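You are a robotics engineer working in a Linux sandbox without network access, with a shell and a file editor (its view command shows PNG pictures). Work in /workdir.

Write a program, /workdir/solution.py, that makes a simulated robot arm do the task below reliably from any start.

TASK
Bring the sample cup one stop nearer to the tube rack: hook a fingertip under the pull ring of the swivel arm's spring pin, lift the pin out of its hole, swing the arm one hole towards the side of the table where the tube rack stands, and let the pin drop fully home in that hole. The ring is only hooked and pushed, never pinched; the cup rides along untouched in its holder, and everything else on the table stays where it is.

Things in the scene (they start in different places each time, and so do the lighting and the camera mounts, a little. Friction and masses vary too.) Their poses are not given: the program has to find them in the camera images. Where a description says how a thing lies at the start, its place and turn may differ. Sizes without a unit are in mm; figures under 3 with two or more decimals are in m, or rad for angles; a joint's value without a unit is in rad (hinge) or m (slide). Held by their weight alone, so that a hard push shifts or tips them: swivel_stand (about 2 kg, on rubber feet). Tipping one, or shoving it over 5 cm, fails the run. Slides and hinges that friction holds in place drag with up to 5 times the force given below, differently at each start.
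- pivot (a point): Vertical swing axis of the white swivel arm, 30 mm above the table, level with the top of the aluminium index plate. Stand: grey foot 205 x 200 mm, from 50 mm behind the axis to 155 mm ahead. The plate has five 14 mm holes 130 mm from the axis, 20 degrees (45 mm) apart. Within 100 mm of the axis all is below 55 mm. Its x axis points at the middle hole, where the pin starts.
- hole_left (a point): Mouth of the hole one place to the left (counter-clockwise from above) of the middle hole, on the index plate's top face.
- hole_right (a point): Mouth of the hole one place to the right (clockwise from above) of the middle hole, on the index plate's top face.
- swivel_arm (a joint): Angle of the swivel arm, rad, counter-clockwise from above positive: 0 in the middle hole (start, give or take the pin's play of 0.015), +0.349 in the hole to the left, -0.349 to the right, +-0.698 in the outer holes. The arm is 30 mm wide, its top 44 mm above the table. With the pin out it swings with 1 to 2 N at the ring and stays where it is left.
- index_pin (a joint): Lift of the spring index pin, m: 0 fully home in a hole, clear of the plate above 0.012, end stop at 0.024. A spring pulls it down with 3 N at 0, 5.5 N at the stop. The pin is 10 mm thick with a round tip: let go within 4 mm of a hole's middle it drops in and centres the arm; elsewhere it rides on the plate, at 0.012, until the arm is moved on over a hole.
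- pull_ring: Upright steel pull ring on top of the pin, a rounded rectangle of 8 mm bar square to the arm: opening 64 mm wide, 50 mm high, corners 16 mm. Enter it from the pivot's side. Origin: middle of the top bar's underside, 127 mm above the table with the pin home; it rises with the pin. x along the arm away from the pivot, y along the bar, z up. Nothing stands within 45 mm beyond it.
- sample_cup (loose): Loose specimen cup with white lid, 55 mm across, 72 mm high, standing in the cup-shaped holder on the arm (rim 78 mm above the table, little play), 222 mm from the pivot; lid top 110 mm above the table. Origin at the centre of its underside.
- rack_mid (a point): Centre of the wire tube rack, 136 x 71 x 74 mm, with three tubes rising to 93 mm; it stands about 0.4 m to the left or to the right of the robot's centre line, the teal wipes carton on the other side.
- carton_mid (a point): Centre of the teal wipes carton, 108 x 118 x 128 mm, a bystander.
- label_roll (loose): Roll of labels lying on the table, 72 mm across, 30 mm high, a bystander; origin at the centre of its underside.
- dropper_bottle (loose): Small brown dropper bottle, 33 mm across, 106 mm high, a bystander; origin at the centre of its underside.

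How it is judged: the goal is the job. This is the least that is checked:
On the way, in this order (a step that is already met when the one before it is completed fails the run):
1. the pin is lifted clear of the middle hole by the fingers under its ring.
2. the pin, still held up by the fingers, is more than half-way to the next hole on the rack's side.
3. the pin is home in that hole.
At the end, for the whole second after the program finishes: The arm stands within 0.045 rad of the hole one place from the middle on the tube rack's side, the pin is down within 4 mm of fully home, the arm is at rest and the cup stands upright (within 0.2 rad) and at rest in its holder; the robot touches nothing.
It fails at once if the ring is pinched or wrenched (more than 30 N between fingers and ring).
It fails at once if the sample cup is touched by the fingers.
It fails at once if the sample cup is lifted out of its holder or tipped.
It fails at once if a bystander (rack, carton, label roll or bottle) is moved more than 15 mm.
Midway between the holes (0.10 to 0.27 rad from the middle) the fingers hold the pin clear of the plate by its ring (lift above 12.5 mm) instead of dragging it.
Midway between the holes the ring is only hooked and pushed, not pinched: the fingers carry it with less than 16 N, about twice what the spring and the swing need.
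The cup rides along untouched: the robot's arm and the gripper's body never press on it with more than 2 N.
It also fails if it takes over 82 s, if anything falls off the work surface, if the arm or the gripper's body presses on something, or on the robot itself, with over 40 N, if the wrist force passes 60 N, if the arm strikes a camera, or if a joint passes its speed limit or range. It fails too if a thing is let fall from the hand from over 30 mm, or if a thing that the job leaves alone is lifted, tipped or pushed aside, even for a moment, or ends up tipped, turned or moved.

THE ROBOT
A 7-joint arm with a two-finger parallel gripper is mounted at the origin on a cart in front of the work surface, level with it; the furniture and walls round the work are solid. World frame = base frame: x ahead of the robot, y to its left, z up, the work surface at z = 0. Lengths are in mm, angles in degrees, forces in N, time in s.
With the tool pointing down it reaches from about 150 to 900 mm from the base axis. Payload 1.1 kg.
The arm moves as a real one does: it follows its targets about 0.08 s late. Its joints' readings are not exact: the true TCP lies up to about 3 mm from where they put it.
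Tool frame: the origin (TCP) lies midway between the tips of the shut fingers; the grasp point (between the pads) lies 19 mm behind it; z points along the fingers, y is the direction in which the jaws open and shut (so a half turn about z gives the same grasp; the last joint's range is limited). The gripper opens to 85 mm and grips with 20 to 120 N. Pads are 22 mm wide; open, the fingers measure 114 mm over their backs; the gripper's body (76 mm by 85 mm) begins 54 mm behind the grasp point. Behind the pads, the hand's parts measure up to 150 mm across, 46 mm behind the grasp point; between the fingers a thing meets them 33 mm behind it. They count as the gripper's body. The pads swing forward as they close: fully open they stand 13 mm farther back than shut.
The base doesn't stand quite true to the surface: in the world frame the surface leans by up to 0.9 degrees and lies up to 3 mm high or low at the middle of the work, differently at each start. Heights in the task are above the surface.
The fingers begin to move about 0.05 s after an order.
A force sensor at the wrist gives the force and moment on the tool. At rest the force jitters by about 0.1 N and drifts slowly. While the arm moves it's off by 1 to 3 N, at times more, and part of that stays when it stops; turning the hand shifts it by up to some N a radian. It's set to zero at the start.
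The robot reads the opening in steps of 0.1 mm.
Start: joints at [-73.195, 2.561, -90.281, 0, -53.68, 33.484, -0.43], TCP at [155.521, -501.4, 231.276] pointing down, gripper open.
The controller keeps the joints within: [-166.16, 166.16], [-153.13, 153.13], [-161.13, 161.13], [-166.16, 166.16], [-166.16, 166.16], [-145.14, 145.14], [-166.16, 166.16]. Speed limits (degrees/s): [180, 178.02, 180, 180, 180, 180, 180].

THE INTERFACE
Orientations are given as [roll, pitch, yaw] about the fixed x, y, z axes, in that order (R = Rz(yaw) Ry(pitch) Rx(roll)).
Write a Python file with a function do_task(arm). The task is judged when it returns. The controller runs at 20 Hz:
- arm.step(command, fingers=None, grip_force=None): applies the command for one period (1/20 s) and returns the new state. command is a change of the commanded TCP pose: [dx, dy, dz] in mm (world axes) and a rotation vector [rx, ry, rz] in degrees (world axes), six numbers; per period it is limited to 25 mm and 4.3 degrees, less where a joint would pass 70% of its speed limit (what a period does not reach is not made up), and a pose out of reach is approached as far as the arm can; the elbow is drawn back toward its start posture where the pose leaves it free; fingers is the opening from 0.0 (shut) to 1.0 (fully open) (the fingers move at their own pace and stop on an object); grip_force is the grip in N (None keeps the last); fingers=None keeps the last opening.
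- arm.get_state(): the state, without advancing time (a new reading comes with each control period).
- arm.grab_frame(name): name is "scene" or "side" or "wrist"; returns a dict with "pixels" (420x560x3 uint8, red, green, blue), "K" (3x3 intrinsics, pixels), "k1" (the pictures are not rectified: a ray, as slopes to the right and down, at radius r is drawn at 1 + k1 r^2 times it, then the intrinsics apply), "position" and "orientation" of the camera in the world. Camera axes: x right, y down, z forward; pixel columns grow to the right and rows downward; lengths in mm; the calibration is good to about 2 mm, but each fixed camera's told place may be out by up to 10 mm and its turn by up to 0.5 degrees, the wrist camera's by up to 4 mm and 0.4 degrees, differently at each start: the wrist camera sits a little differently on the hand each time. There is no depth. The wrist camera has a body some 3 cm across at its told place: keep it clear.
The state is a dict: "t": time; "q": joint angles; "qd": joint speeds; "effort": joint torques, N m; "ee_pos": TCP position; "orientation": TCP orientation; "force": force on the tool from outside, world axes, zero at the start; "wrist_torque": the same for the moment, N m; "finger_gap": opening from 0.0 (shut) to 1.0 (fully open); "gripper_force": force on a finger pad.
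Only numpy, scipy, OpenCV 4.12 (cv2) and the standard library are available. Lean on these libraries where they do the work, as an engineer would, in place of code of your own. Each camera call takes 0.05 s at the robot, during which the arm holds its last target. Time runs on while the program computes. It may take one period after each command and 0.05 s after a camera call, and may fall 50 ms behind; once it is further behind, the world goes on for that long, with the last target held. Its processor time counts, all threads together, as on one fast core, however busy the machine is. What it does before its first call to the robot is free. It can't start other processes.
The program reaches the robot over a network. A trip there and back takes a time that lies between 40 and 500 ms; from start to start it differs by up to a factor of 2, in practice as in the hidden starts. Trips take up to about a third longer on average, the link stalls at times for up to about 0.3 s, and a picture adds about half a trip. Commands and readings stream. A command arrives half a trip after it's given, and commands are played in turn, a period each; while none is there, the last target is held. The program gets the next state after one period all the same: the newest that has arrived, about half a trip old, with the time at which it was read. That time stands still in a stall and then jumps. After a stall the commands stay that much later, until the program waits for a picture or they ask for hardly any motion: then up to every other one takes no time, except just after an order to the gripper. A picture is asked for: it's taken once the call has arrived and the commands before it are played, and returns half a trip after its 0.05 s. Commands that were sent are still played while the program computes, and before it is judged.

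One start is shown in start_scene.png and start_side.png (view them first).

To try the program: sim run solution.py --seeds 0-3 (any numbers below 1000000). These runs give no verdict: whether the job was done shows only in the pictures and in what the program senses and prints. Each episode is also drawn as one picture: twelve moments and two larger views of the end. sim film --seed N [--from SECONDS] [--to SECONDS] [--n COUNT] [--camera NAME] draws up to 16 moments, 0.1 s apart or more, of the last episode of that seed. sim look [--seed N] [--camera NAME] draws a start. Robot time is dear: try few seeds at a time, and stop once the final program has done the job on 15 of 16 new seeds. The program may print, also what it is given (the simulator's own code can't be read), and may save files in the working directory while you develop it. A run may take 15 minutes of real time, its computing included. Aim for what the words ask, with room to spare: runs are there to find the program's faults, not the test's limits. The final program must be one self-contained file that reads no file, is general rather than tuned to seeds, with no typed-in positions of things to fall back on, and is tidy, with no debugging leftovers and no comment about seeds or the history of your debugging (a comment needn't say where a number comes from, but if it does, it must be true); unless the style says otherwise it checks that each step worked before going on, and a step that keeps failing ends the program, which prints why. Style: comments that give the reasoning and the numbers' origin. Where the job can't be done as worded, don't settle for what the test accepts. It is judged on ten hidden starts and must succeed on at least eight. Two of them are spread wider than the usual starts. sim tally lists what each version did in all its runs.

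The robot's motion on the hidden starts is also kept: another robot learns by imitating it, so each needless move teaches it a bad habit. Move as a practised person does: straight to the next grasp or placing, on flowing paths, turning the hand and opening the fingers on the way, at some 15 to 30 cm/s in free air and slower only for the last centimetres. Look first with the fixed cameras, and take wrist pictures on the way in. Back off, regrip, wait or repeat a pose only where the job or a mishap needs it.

View /workdir/start_scene.png

View /workdir/start_side.png

```bash
cd /workdir; ls -la; sim --help; sim run --help; sim look --help; sim film --help; nproc; python3 -c "import cv2,scipy,sys;print(sys.version,scipy.__version__)"; python3 -c "import matplotlib"
```

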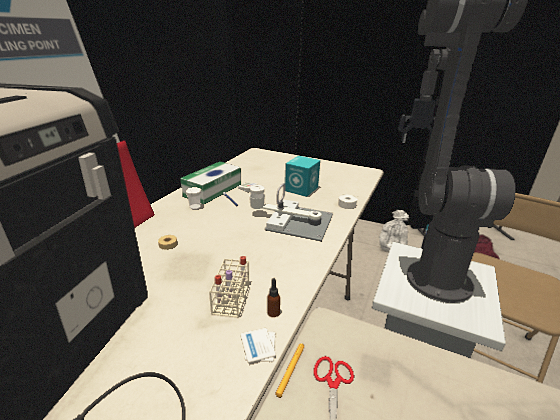

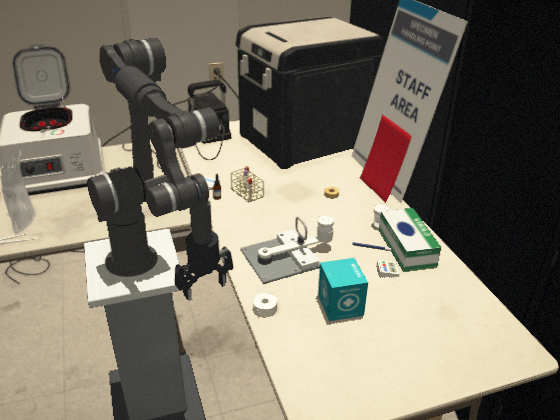

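```text
total 840
drwxr-xr-x  3 agent agent   4096 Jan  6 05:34 .
drwxr-xr-x 23 root  root    4096 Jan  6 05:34 ..
drwxr-xr-x  2 agent agent   4096 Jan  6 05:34 pics
-rw-r--r--  1 agent agent 443753 Jan  1  1970 start_scene.png
-rw-r--r--  1 agent agent 397866 Jan  1  1970 start_side.png
usage: sim [-h] {run,look,film,tally} ...

positional arguments:
  {run,look,film,tally}

options:
  -h, --help            show this help message and exit
usage: sim run [-h] [--seeds SEEDS] [--film] program

positional arguments:
  program

options:
  -h, --help     show this help message and exit
  --seeds SEEDS
  --film
usage: sim look [-h] [--seed SEED] [--camera CAMERA]

options:
  -h, --help       show this help message and exit
  --seed SEED
  --camera CAMERA
usage: sim film [-h] [--seed SEED] [--from START] [--to STOP] [--n N]
                [--camera CAMERA]

options:
  -h, --help       show this help message and exit
  --seed SEED
  --from START
  --to STOP
  --n N
  --camera CAMERA
4
3.13.15 (main, Aug  5 2026, 12:25:43) [GCC 15.3.0] 1.16.1
Traceback (most recent call last):
  File "<string>", line 1, in <module>
    import matplotlib
ModuleNotFoundError: No module named 'matplotlib'
```

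```bash
cd /workdir; mkdir -p data; cat > probe0.py <<'E'
import numpy as np, pickle, time, os
def do_task(arm):
    s=arm.get_state(); print(s)
    d={}
    for n in ("scene","side","wrist"):
        f=arm.grab_frame(n); d[n]=f
        print(n,{k:(np.round(v,3).tolist()) for k,v in f.items() if k!="pixels"}, arm.get_state()['t'])
    for i in range(6): print(arm.step([0]*6)['t'])
    k=len(os.listdir('/workdir/data'))
    pickle.dump(d,open('/workdir/data/p0_%d.pkl'%int(d['scene']['position'][0]*1000),'wb'))
E
sim run probe0.py --seeds 0-1; ls data pics; sim look --seed 2; sim look --seed 2 --camera wrist
```

```text
seed 0: ran (2.9 s)
  peaks (forces smoothed over 0.04 s; joint_speed as a share of its limit): {'wrist_N': 0.06, 'joint_speed': 0.0}
  printed:
    {'t': 0.0, 'q': array([-7.31953760e+01,  2.58951432e+00, -9.03277142e+01,  4.29642810e-03,
           -5.36824177e+01,  3.34833773e+01, -4.29500567e-01]), 'qd': array([-0.14601151, -0.05783659, -0.09812275, -0.00254249,  0.04922668,
            0.22534115,  0.02455543]), 'effort': array([-1.30213679e-01, -2.92249994e+01,  2.68764155e+01, -6.68552031e-01,
            1.54241794e+00, -3.25373624e-04,  6.02842609e-02]), 'ee_pos': array([ 155.43722179, -501.01714464,  230.59935862]), 'orientation': array([-1.79995087e+02,  8.29889913e-02, -7.27660874e+01]), 'force': array([0., 0., 0.]), 'wrist_torque': array([-0.00335226, -0.00216837, -0.00504233]), 'gripper_force': 0.0, 'finger_gap': 1.0004215456674472}
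    scene {'K': [[342.075, 0.0, 274.792], [0.0, 342.075, 208.63], [0.0, 0.0, 1.0]], 'k1': 0.016, 'position': [88.802, 860.225, 608.414], 'orientation': [-117.496, 1.409, -156.25]} 0.2667
    side {'K': [[564.164, 0.0, 277.832], [0.0, 564.164, 212.655], [0.0, 0.0, 1.0]], 'k1': -0.067, 'position': [-12.437, -1548.698, 1138.325], 'orientation': [-122.76, 1.524, -19.883]} 0.6583
    wrist {'K': [[327.528, 0.0, 286.33], [0.0, 327.528, 209.367], [0.0, 0.0, 1.0]], 'k1': -0.04, 'position': [198.884, -570.682, 374.255], 'orientation': [162.041, 0.021, -162.731]} 1.0667
    1.1
    1.1583
    1.2167
    1.2667
    1.3
    1.35
seed 1: ran (2.83 s)
  peaks (forces smoothed over 0.04 s; joint_speed as a share of its limit): {'wrist_N': 0.06, 'joint_speed': 0.0}
  printed:
    {'t': 0.0, 'q': array([-7.31957284e+01,  2.58983124e+00, -9.03278728e+01,  3.76384812e-03,
           -5.36823139e+01,  3.34836563e+01, -4.29768854e-01]), 'qd': array([-0.12554328, -0.00890397,  0.16580382,  0.11883003,  0.04618454,
            0.09943394,  0.04724826]), 'effort': array([  0.22443474, -29.3540894 ,  26.87520712,  -0.52892684,
             1.57724569,   0.03540347,   0.05922363]), 'ee_pos': array([ 155.42984459, -501.01711155,  230.59525971]), 'orientation': array([-1.79995614e+02,  8.36436560e-02, -7.27661452e+01]), 'force': array([0., 0., 0.]), 'wrist_torque': array([ 0.00497583, -0.01138446,  0.00336821]), 'gripper_force': 0.0, 'finger_gap': 1.0004215456674472}
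    scene {'K': [[342.075, 0.0, 274.792], [0.0, 342.075, 208.63], [0.0, 0.0, 1.0]], 'k1': 0.016, 'position': [113.988, 885.319, 601.355], 'orientation': [-117.595, -0.356, -153.748]} 0.25
    side {'K': [[564.164, 0.0, 277.832], [0.0, 564.164, 212.655], [0.0, 0.0, 1.0]], 'k1': -0.067, 'position': [19.572, -1533.599, 1179.385], 'orientation': [-124.924, 1.258, -19.3]} 0.6417
    wrist {'K': [[327.528, 0.0, 286.33], [0.0, 327.528, 209.367], [0.0, 0.0, 1.0]], 'k1': -0.04, 'position': [198.875, -570.684, 374.247], 'orientation': [162.041, 0.021, -162.731]} 1.0083
    1.0667
    1.0917
    1.1333
    1.2083
    1.2667
    1.3167
seed 0 drawn, picture: /workdir/pics/film_2_0.png
seed 1 drawn, picture: /workdir/pics/film_2_1.png
2 run
data:
p0_113987.pkl
p0_88802.pkl

pics:
film_2_0.png
film_2_1.png
picture: /workdir/pics/look_1.png
picture: /workdir/pics/look_2.png
```

```bash
cd /workdir; sim run probe0.py --seeds 2-13 | grep -E "scene|side"; cat > v.py <<'E'
import pickle,glob,cv2,numpy as np
fs=sorted(glob.glob('data/p0*'))
for n in ('scene','side'):
    ims=[pickle.load(open(f,'rb'))[n]['pixels'][...,::-1] for f in fs][:12]
    cv2.imwrite(f'pics/all_{n}.png',np.vstack([np.hstack(ims[i:i+3]) for i in range(0,12,3)]))
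E
python3 v.py
```

View /workdir/pics/all_scene.png

View /workdir/pics/all_side.png

View /workdir/pics/film_2_0.png

```text
    scene {'K': [[342.075, 0.0, 274.792], [0.0, 342.075, 208.63], [0.0, 0.0, 1.0]], 'k1': 0.016, 'position': [81.096, 861.885, 610.33], 'orientation': [-118.066, 0.306, -154.359]} 0.3583
    side {'K': [[564.164, 0.0, 277.832], [0.0, 564.164, 212.655], [0.0, 0.0, 1.0]], 'k1': -0.067, 'position': [8.087, -1549.214, 1149.889], 'orientation': [-122.131, 0.838, -19.3]} 0.9333
    scene {'K': [[342.075, 0.0, 274.792], [0.0, 342.075, 208.63], [0.0, 0.0, 1.0]], 'k1': 0.016, 'position': [84.553, 878.166, 602.526], 'orientation': [-116.769, -0.273, -153.712]} 0.3417
    side {'K': [[564.164, 0.0, 277.832], [0.0, 564.164, 212.655], [0.0, 0.0, 1.0]], 'k1': -0.067, 'position': [-30.428, -1542.819, 1148.087], 'orientation': [-123.324, -2.279, -18.66]} 0.85
    scene {'K': [[342.075, 0.0, 274.792], [0.0, 342.075, 208.63], [0.0, 0.0, 1.0]], 'k1': 0.016, 'position': [105.129, 892.029, 626.629], 'orientation': [-117.889, -1.058, -154.311]} 0.2583
    side {'K': [[564.164, 0.0, 277.832], [0.0, 564.164, 212.655], [0.0, 0.0, 1.0]], 'k1': -0.067, 'position': [4.187, -1531.554, 1184.212], 'orientation': [-123.917, -0.444, -18.835]} 0.6083
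    scene {'K': [[342.075, 0.0, 274.792], [0.0, 342.075, 208.63], [0.0, 0.0, 1.0]], 'k1': 0.016, 'position': [97.623, 887.688, 608.84], 'orientation': [-116.034, 0.836, -153.59]} 0.425
    side {'K': [[564.164, 0.0, 277.832], [0.0, 564.164, 212.655], [0.0, 0.0, 1.0]], 'k1': -0.067, 'position': [14.034, -1559.971, 1139.503], 'orientation': [-122.321, 1.257, -18.386]} 1.05
    scene {'K': [[342.075, 0.0, 274.792], [0.0, 342.075, 208.63], [0.0, 0.0, 1.0]], 'k1': 0.016, 'position': [114.035, 894.876, 632.235], 'orientation': [-117.262, 0.781, -155.12]} 0.4
    side {'K': [[564.164, 0.0, 277.832], [0.0, 564.164, 212.655], [0.0, 0.0, 1.0]], 'k1': -0.067, 'position': [1.071, -1543.521, 1179.69], 'orientation': [-123.46, 0.176, -19.002]} 0.95
    scene {'K': [[342.075, 0.0, 274.792], [0.0, 342.075, 208.63], [0.0, 0.0, 1.0]], 'k1': 0.016, 'position': [69.443, 867.965, 601.781], 'orientation': [-115.791, 1.235, -153.847]} 0.4167
    side {'K': [[564.164, 0.0, 277.832], [0.0, 564.164, 212.655], [0.0, 0.0, 1.0]], 'k1': -0.067, 'position': [-19.888, -1569.748, 1123.763], 'orientation': [-121.833, -1.175, -18.064]} 1.05
    scene {'K': [[342.075, 0.0, 274.792], [0.0, 342.075, 208.63], [0.0, 0.0, 1.0]], 'k1': 0.016, 'position': [79.293, 887.897, 616.705], 'orientation': [-116.049, -0.958, -152.392]} 0.3167
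    side {'K': [[564.164, 0.0, 277.832], [0.0, 564.164, 212.655], [0.0, 0.0, 1.0]], 'k1': -0.067, 'position': [20.766, -1531.794, 1172.329], 'orientation': [-124.516, 1.173, -19.922]} 0.725
    scene {'K': [[342.075, 0.0, 274.792], [0.0, 342.075, 208.63], [0.0, 0.0, 1.0]], 'k1': 0.016, 'position': [88.742, 902.814, 595.686], 'orientation': [-115.192, -0.203, -156.118]} 0.3417
    side {'K': [[564.164, 0.0, 277.832], [0.0, 564.164, 212.655], [0.0, 0.0, 1.0]], 'k1': -0.067, 'position': [16.997, -1551.38, 1166.485], 'orientation': [-123.252, -0.144, -17.92]} 0.7917
    scene {'K': [[342.075, 0.0, 274.792], [0.0, 342.075, 208.63], [0.0, 0.0, 1.0]], 'k1': 0.016, 'position': [81.564, 886.63, 607.292], 'orientation': [-117.048, -1.65, -152.733]} 0.325
    side {'K': [[564.164, 0.0, 277.832], [0.0, 564.164, 212.655], [0.0, 0.0, 1.0]], 'k1': -0.067, 'position': [13.271, -1521.991, 1148.986], 'orientation': [-122.875, -0.467, -17.695]} 0.7917
    scene {'K': [[342.075, 0.0, 274.792], [0.0, 342.075, 208.63], [0.0, 0.0, 1.0]], 'k1': 0.016, 'position': [71.66, 893.086, 606.368], 'orientation': [-117.038, -1.182, -153.097]} 0.4167
    side {'K': [[564.164, 0.0, 277.832], [0.0, 564.164, 212.655], [0.0, 0.0, 1.0]], 'k1': -0.067, 'position': [-12.802, -1536.516, 1159.362], 'orientation': [-122.615, -1.254, -18.054]} 1.0167
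    scene {'K': [[342.075, 0.0, 274.792], [0.0, 342.075, 208.63], [0.0, 0.0, 1.0]], 'k1': 0.016, 'position': [98.229, 888.054, 600.582], 'orientation': [-116.192, 0.521, -156.566]} 0.3167
    side {'K': [[564.164, 0.0, 277.832], [0.0, 564.164, 212.655], [0.0, 0.0, 1.0]], 'k1': -0.067, 'position': [-2.8, -1539.889, 1178.331], 'orientation': [-123.391, -0.771, -18.325]} 0.7583
    scene {'K': [[342.075, 0.0, 274.792], [0.0, 342.075, 208.63], [0.0, 0.0, 1.0]], 'k1': 0.016, 'position': [96.429, 883.887, 605.82], 'orientation': [-116.829, -1.121, -155.317]} 0.3417
    side {'K': [[564.164, 0.0, 277.832], [0.0, 564.164, 212.655], [0.0, 0.0, 1.0]], 'k1': -0.067, 'position': [24.421, -1561.61, 1154.665], 'orientation': [-122.645, 1.838, -19.372]} 0.8583
```

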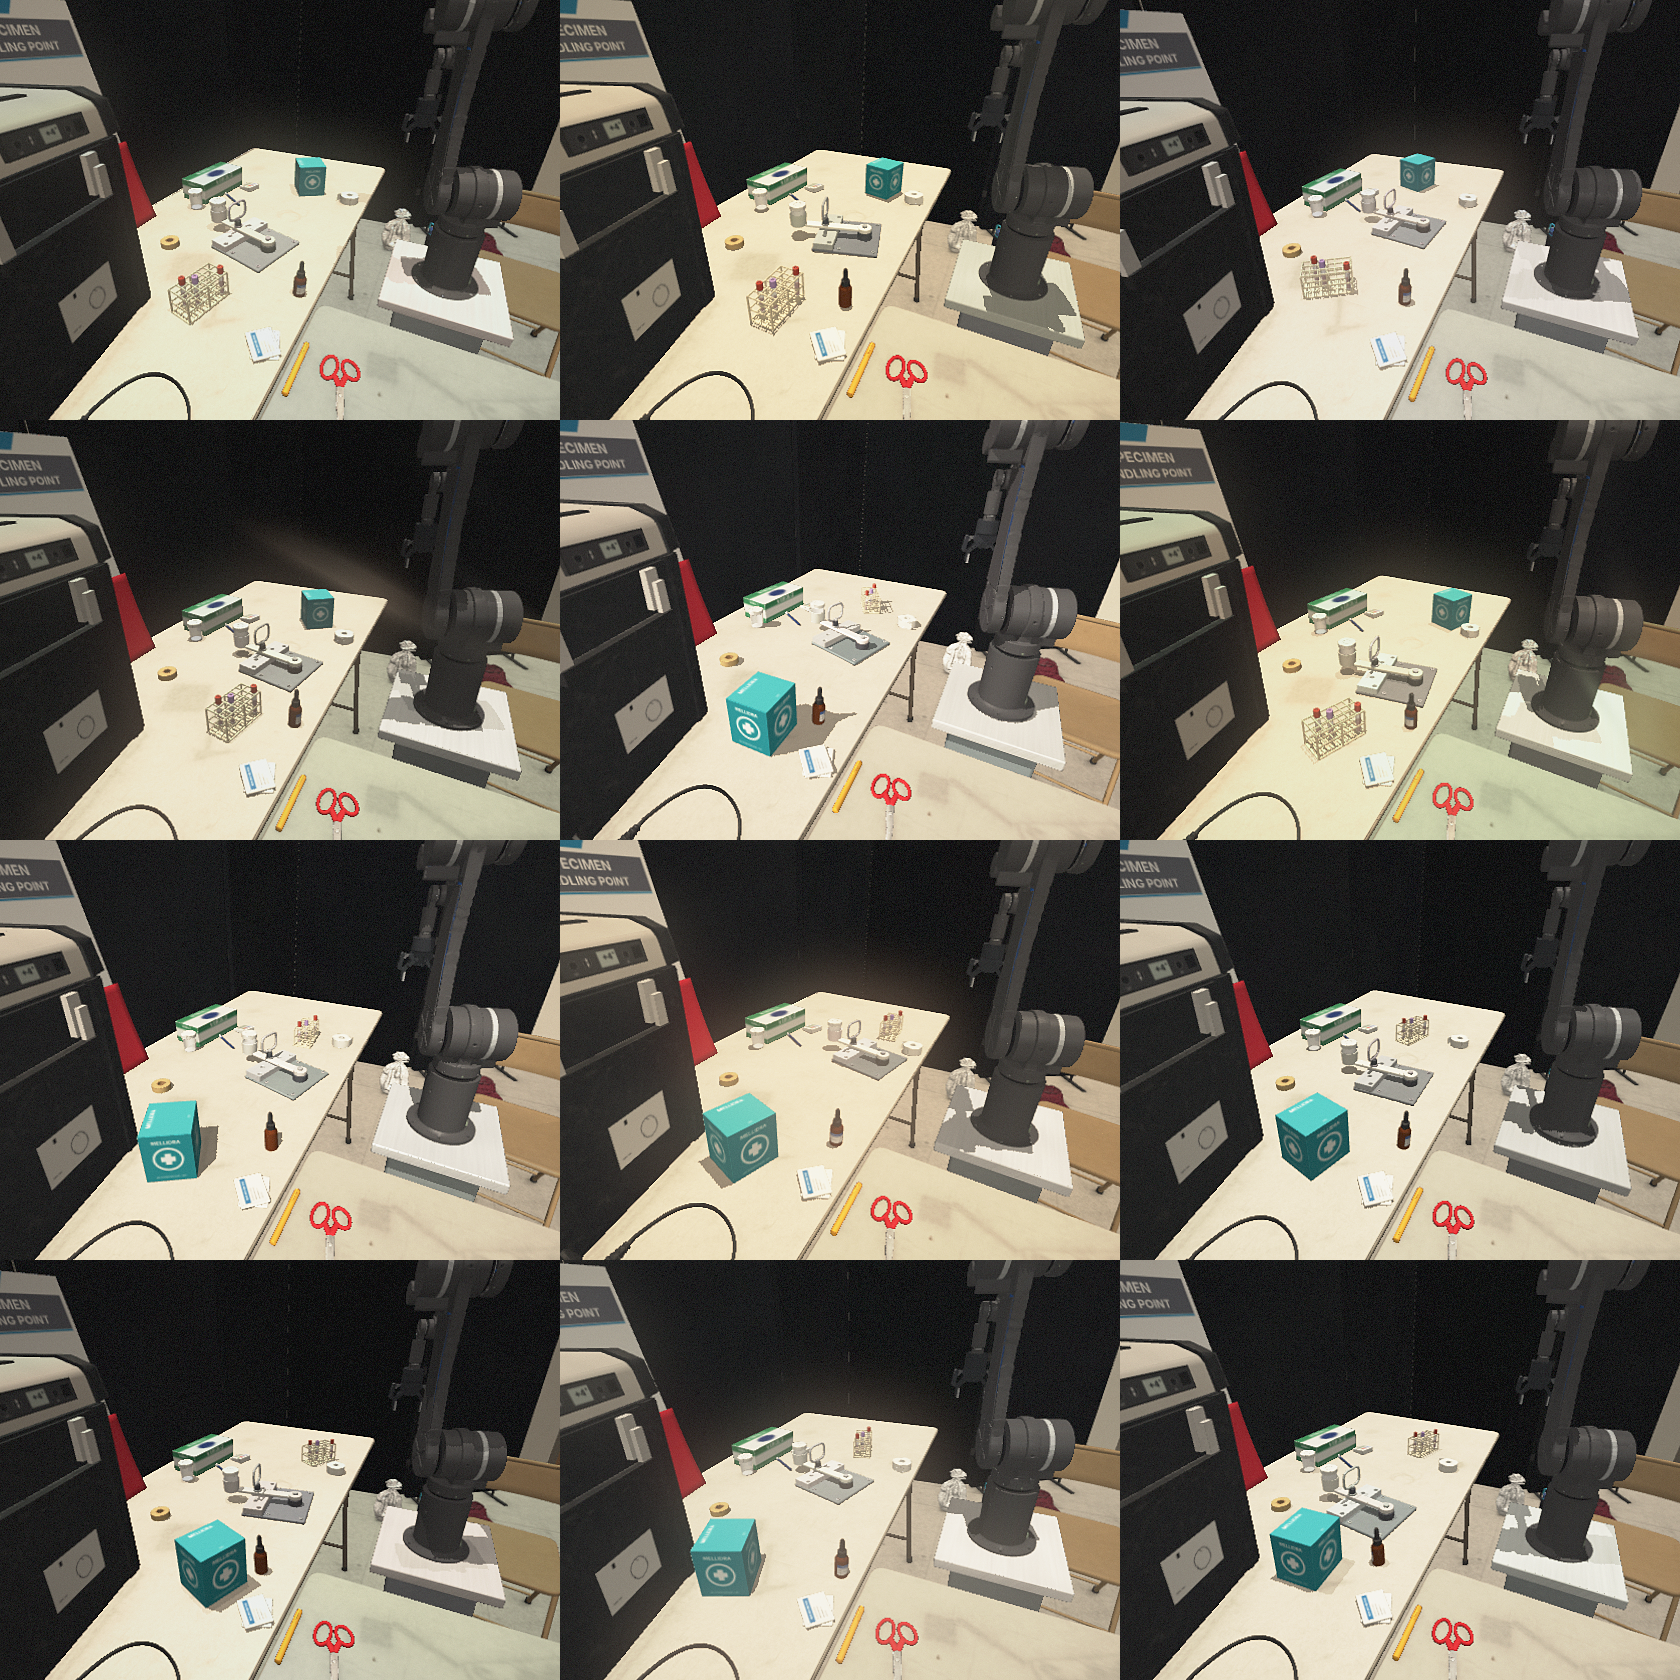

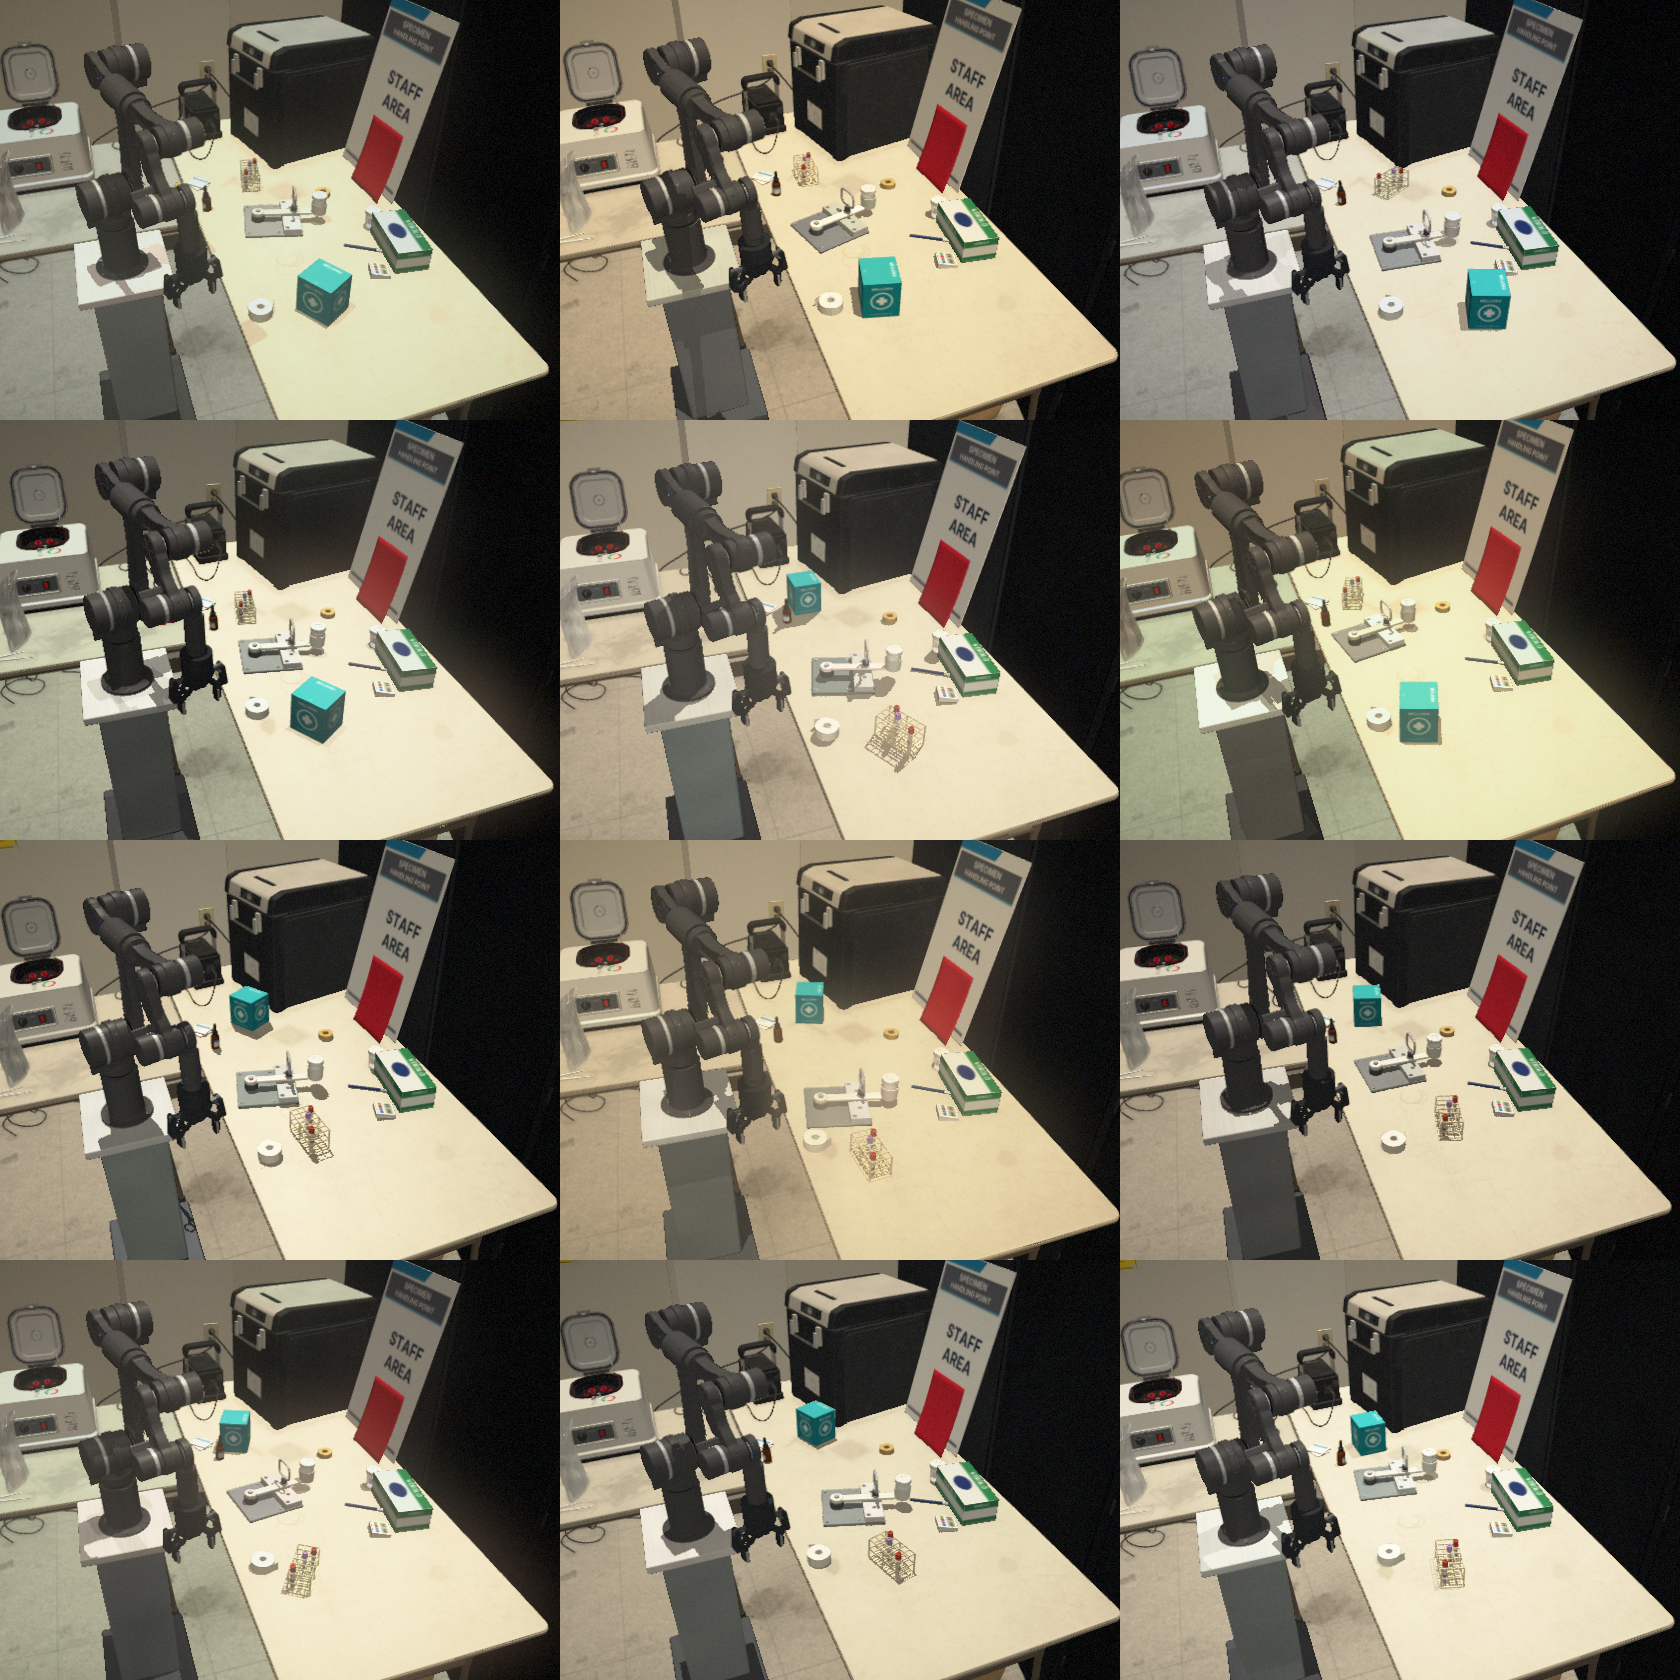

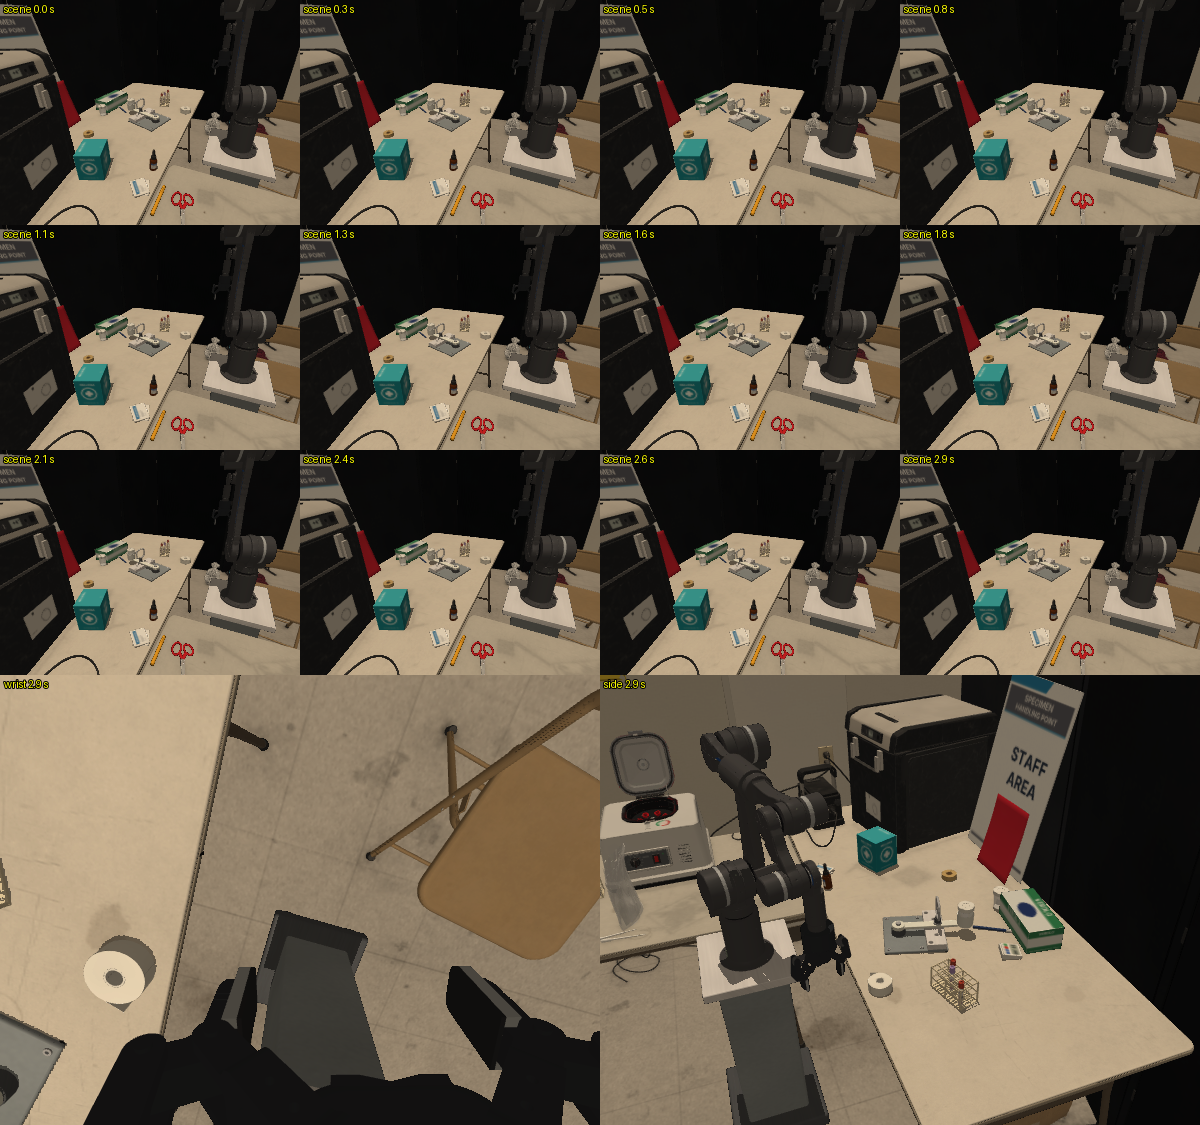

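```bash
cd /workdir; cat > lib.py <<'E'
import numpy as np, cv2, pickle, glob
from scipy.spatial.transform import Rotation as Rot
def RM(o): return Rot.from_euler('xyz',o,degrees=True).as_matrix()
def proj(f,P):
    c=(np.asarray(P,float)-f['position'])@RM(f['orientation'])
    s=c[...,:2]/c[...,2:]
    s=s*(1+f['k1']*(s**2).sum(-1,keepdims=True)); K=np.array(f['K'])
    return s*[K[0,0],K[1,1]]+K[:2,2]
def top(f,z,x0,x1,y0,y1,res):
    X,Y=np.meshgrid(np.arange(x0,x1,res),np.arange(y1,y0,-res))
    uv=proj(f,np.dstack([X,Y,np.full(X.shape,z)])).astype(np.float32)
    return cv2.remap(f['pixels'],uv[...,0],uv[...,1],cv2.INTER_CUBIC)
E
cat > v.py <<'E'
from lib import *
fs=sorted(glob.glob('data/p0*'))
ims=[]
for f in fs[:12]:
    d=pickle.load(open(f,'rb'))
    ims.append(np.hstack([top(d[n],10,150,750,-300,300,2)[...,::-1] for n in('scene','side')]))
cv2.imwrite('pics/t.png',np.vstack([np.hstack(ims[i:i+3]) for i in range(0,12,3)]))
E
python3 v.py
```

View /workdir/pics/t.png

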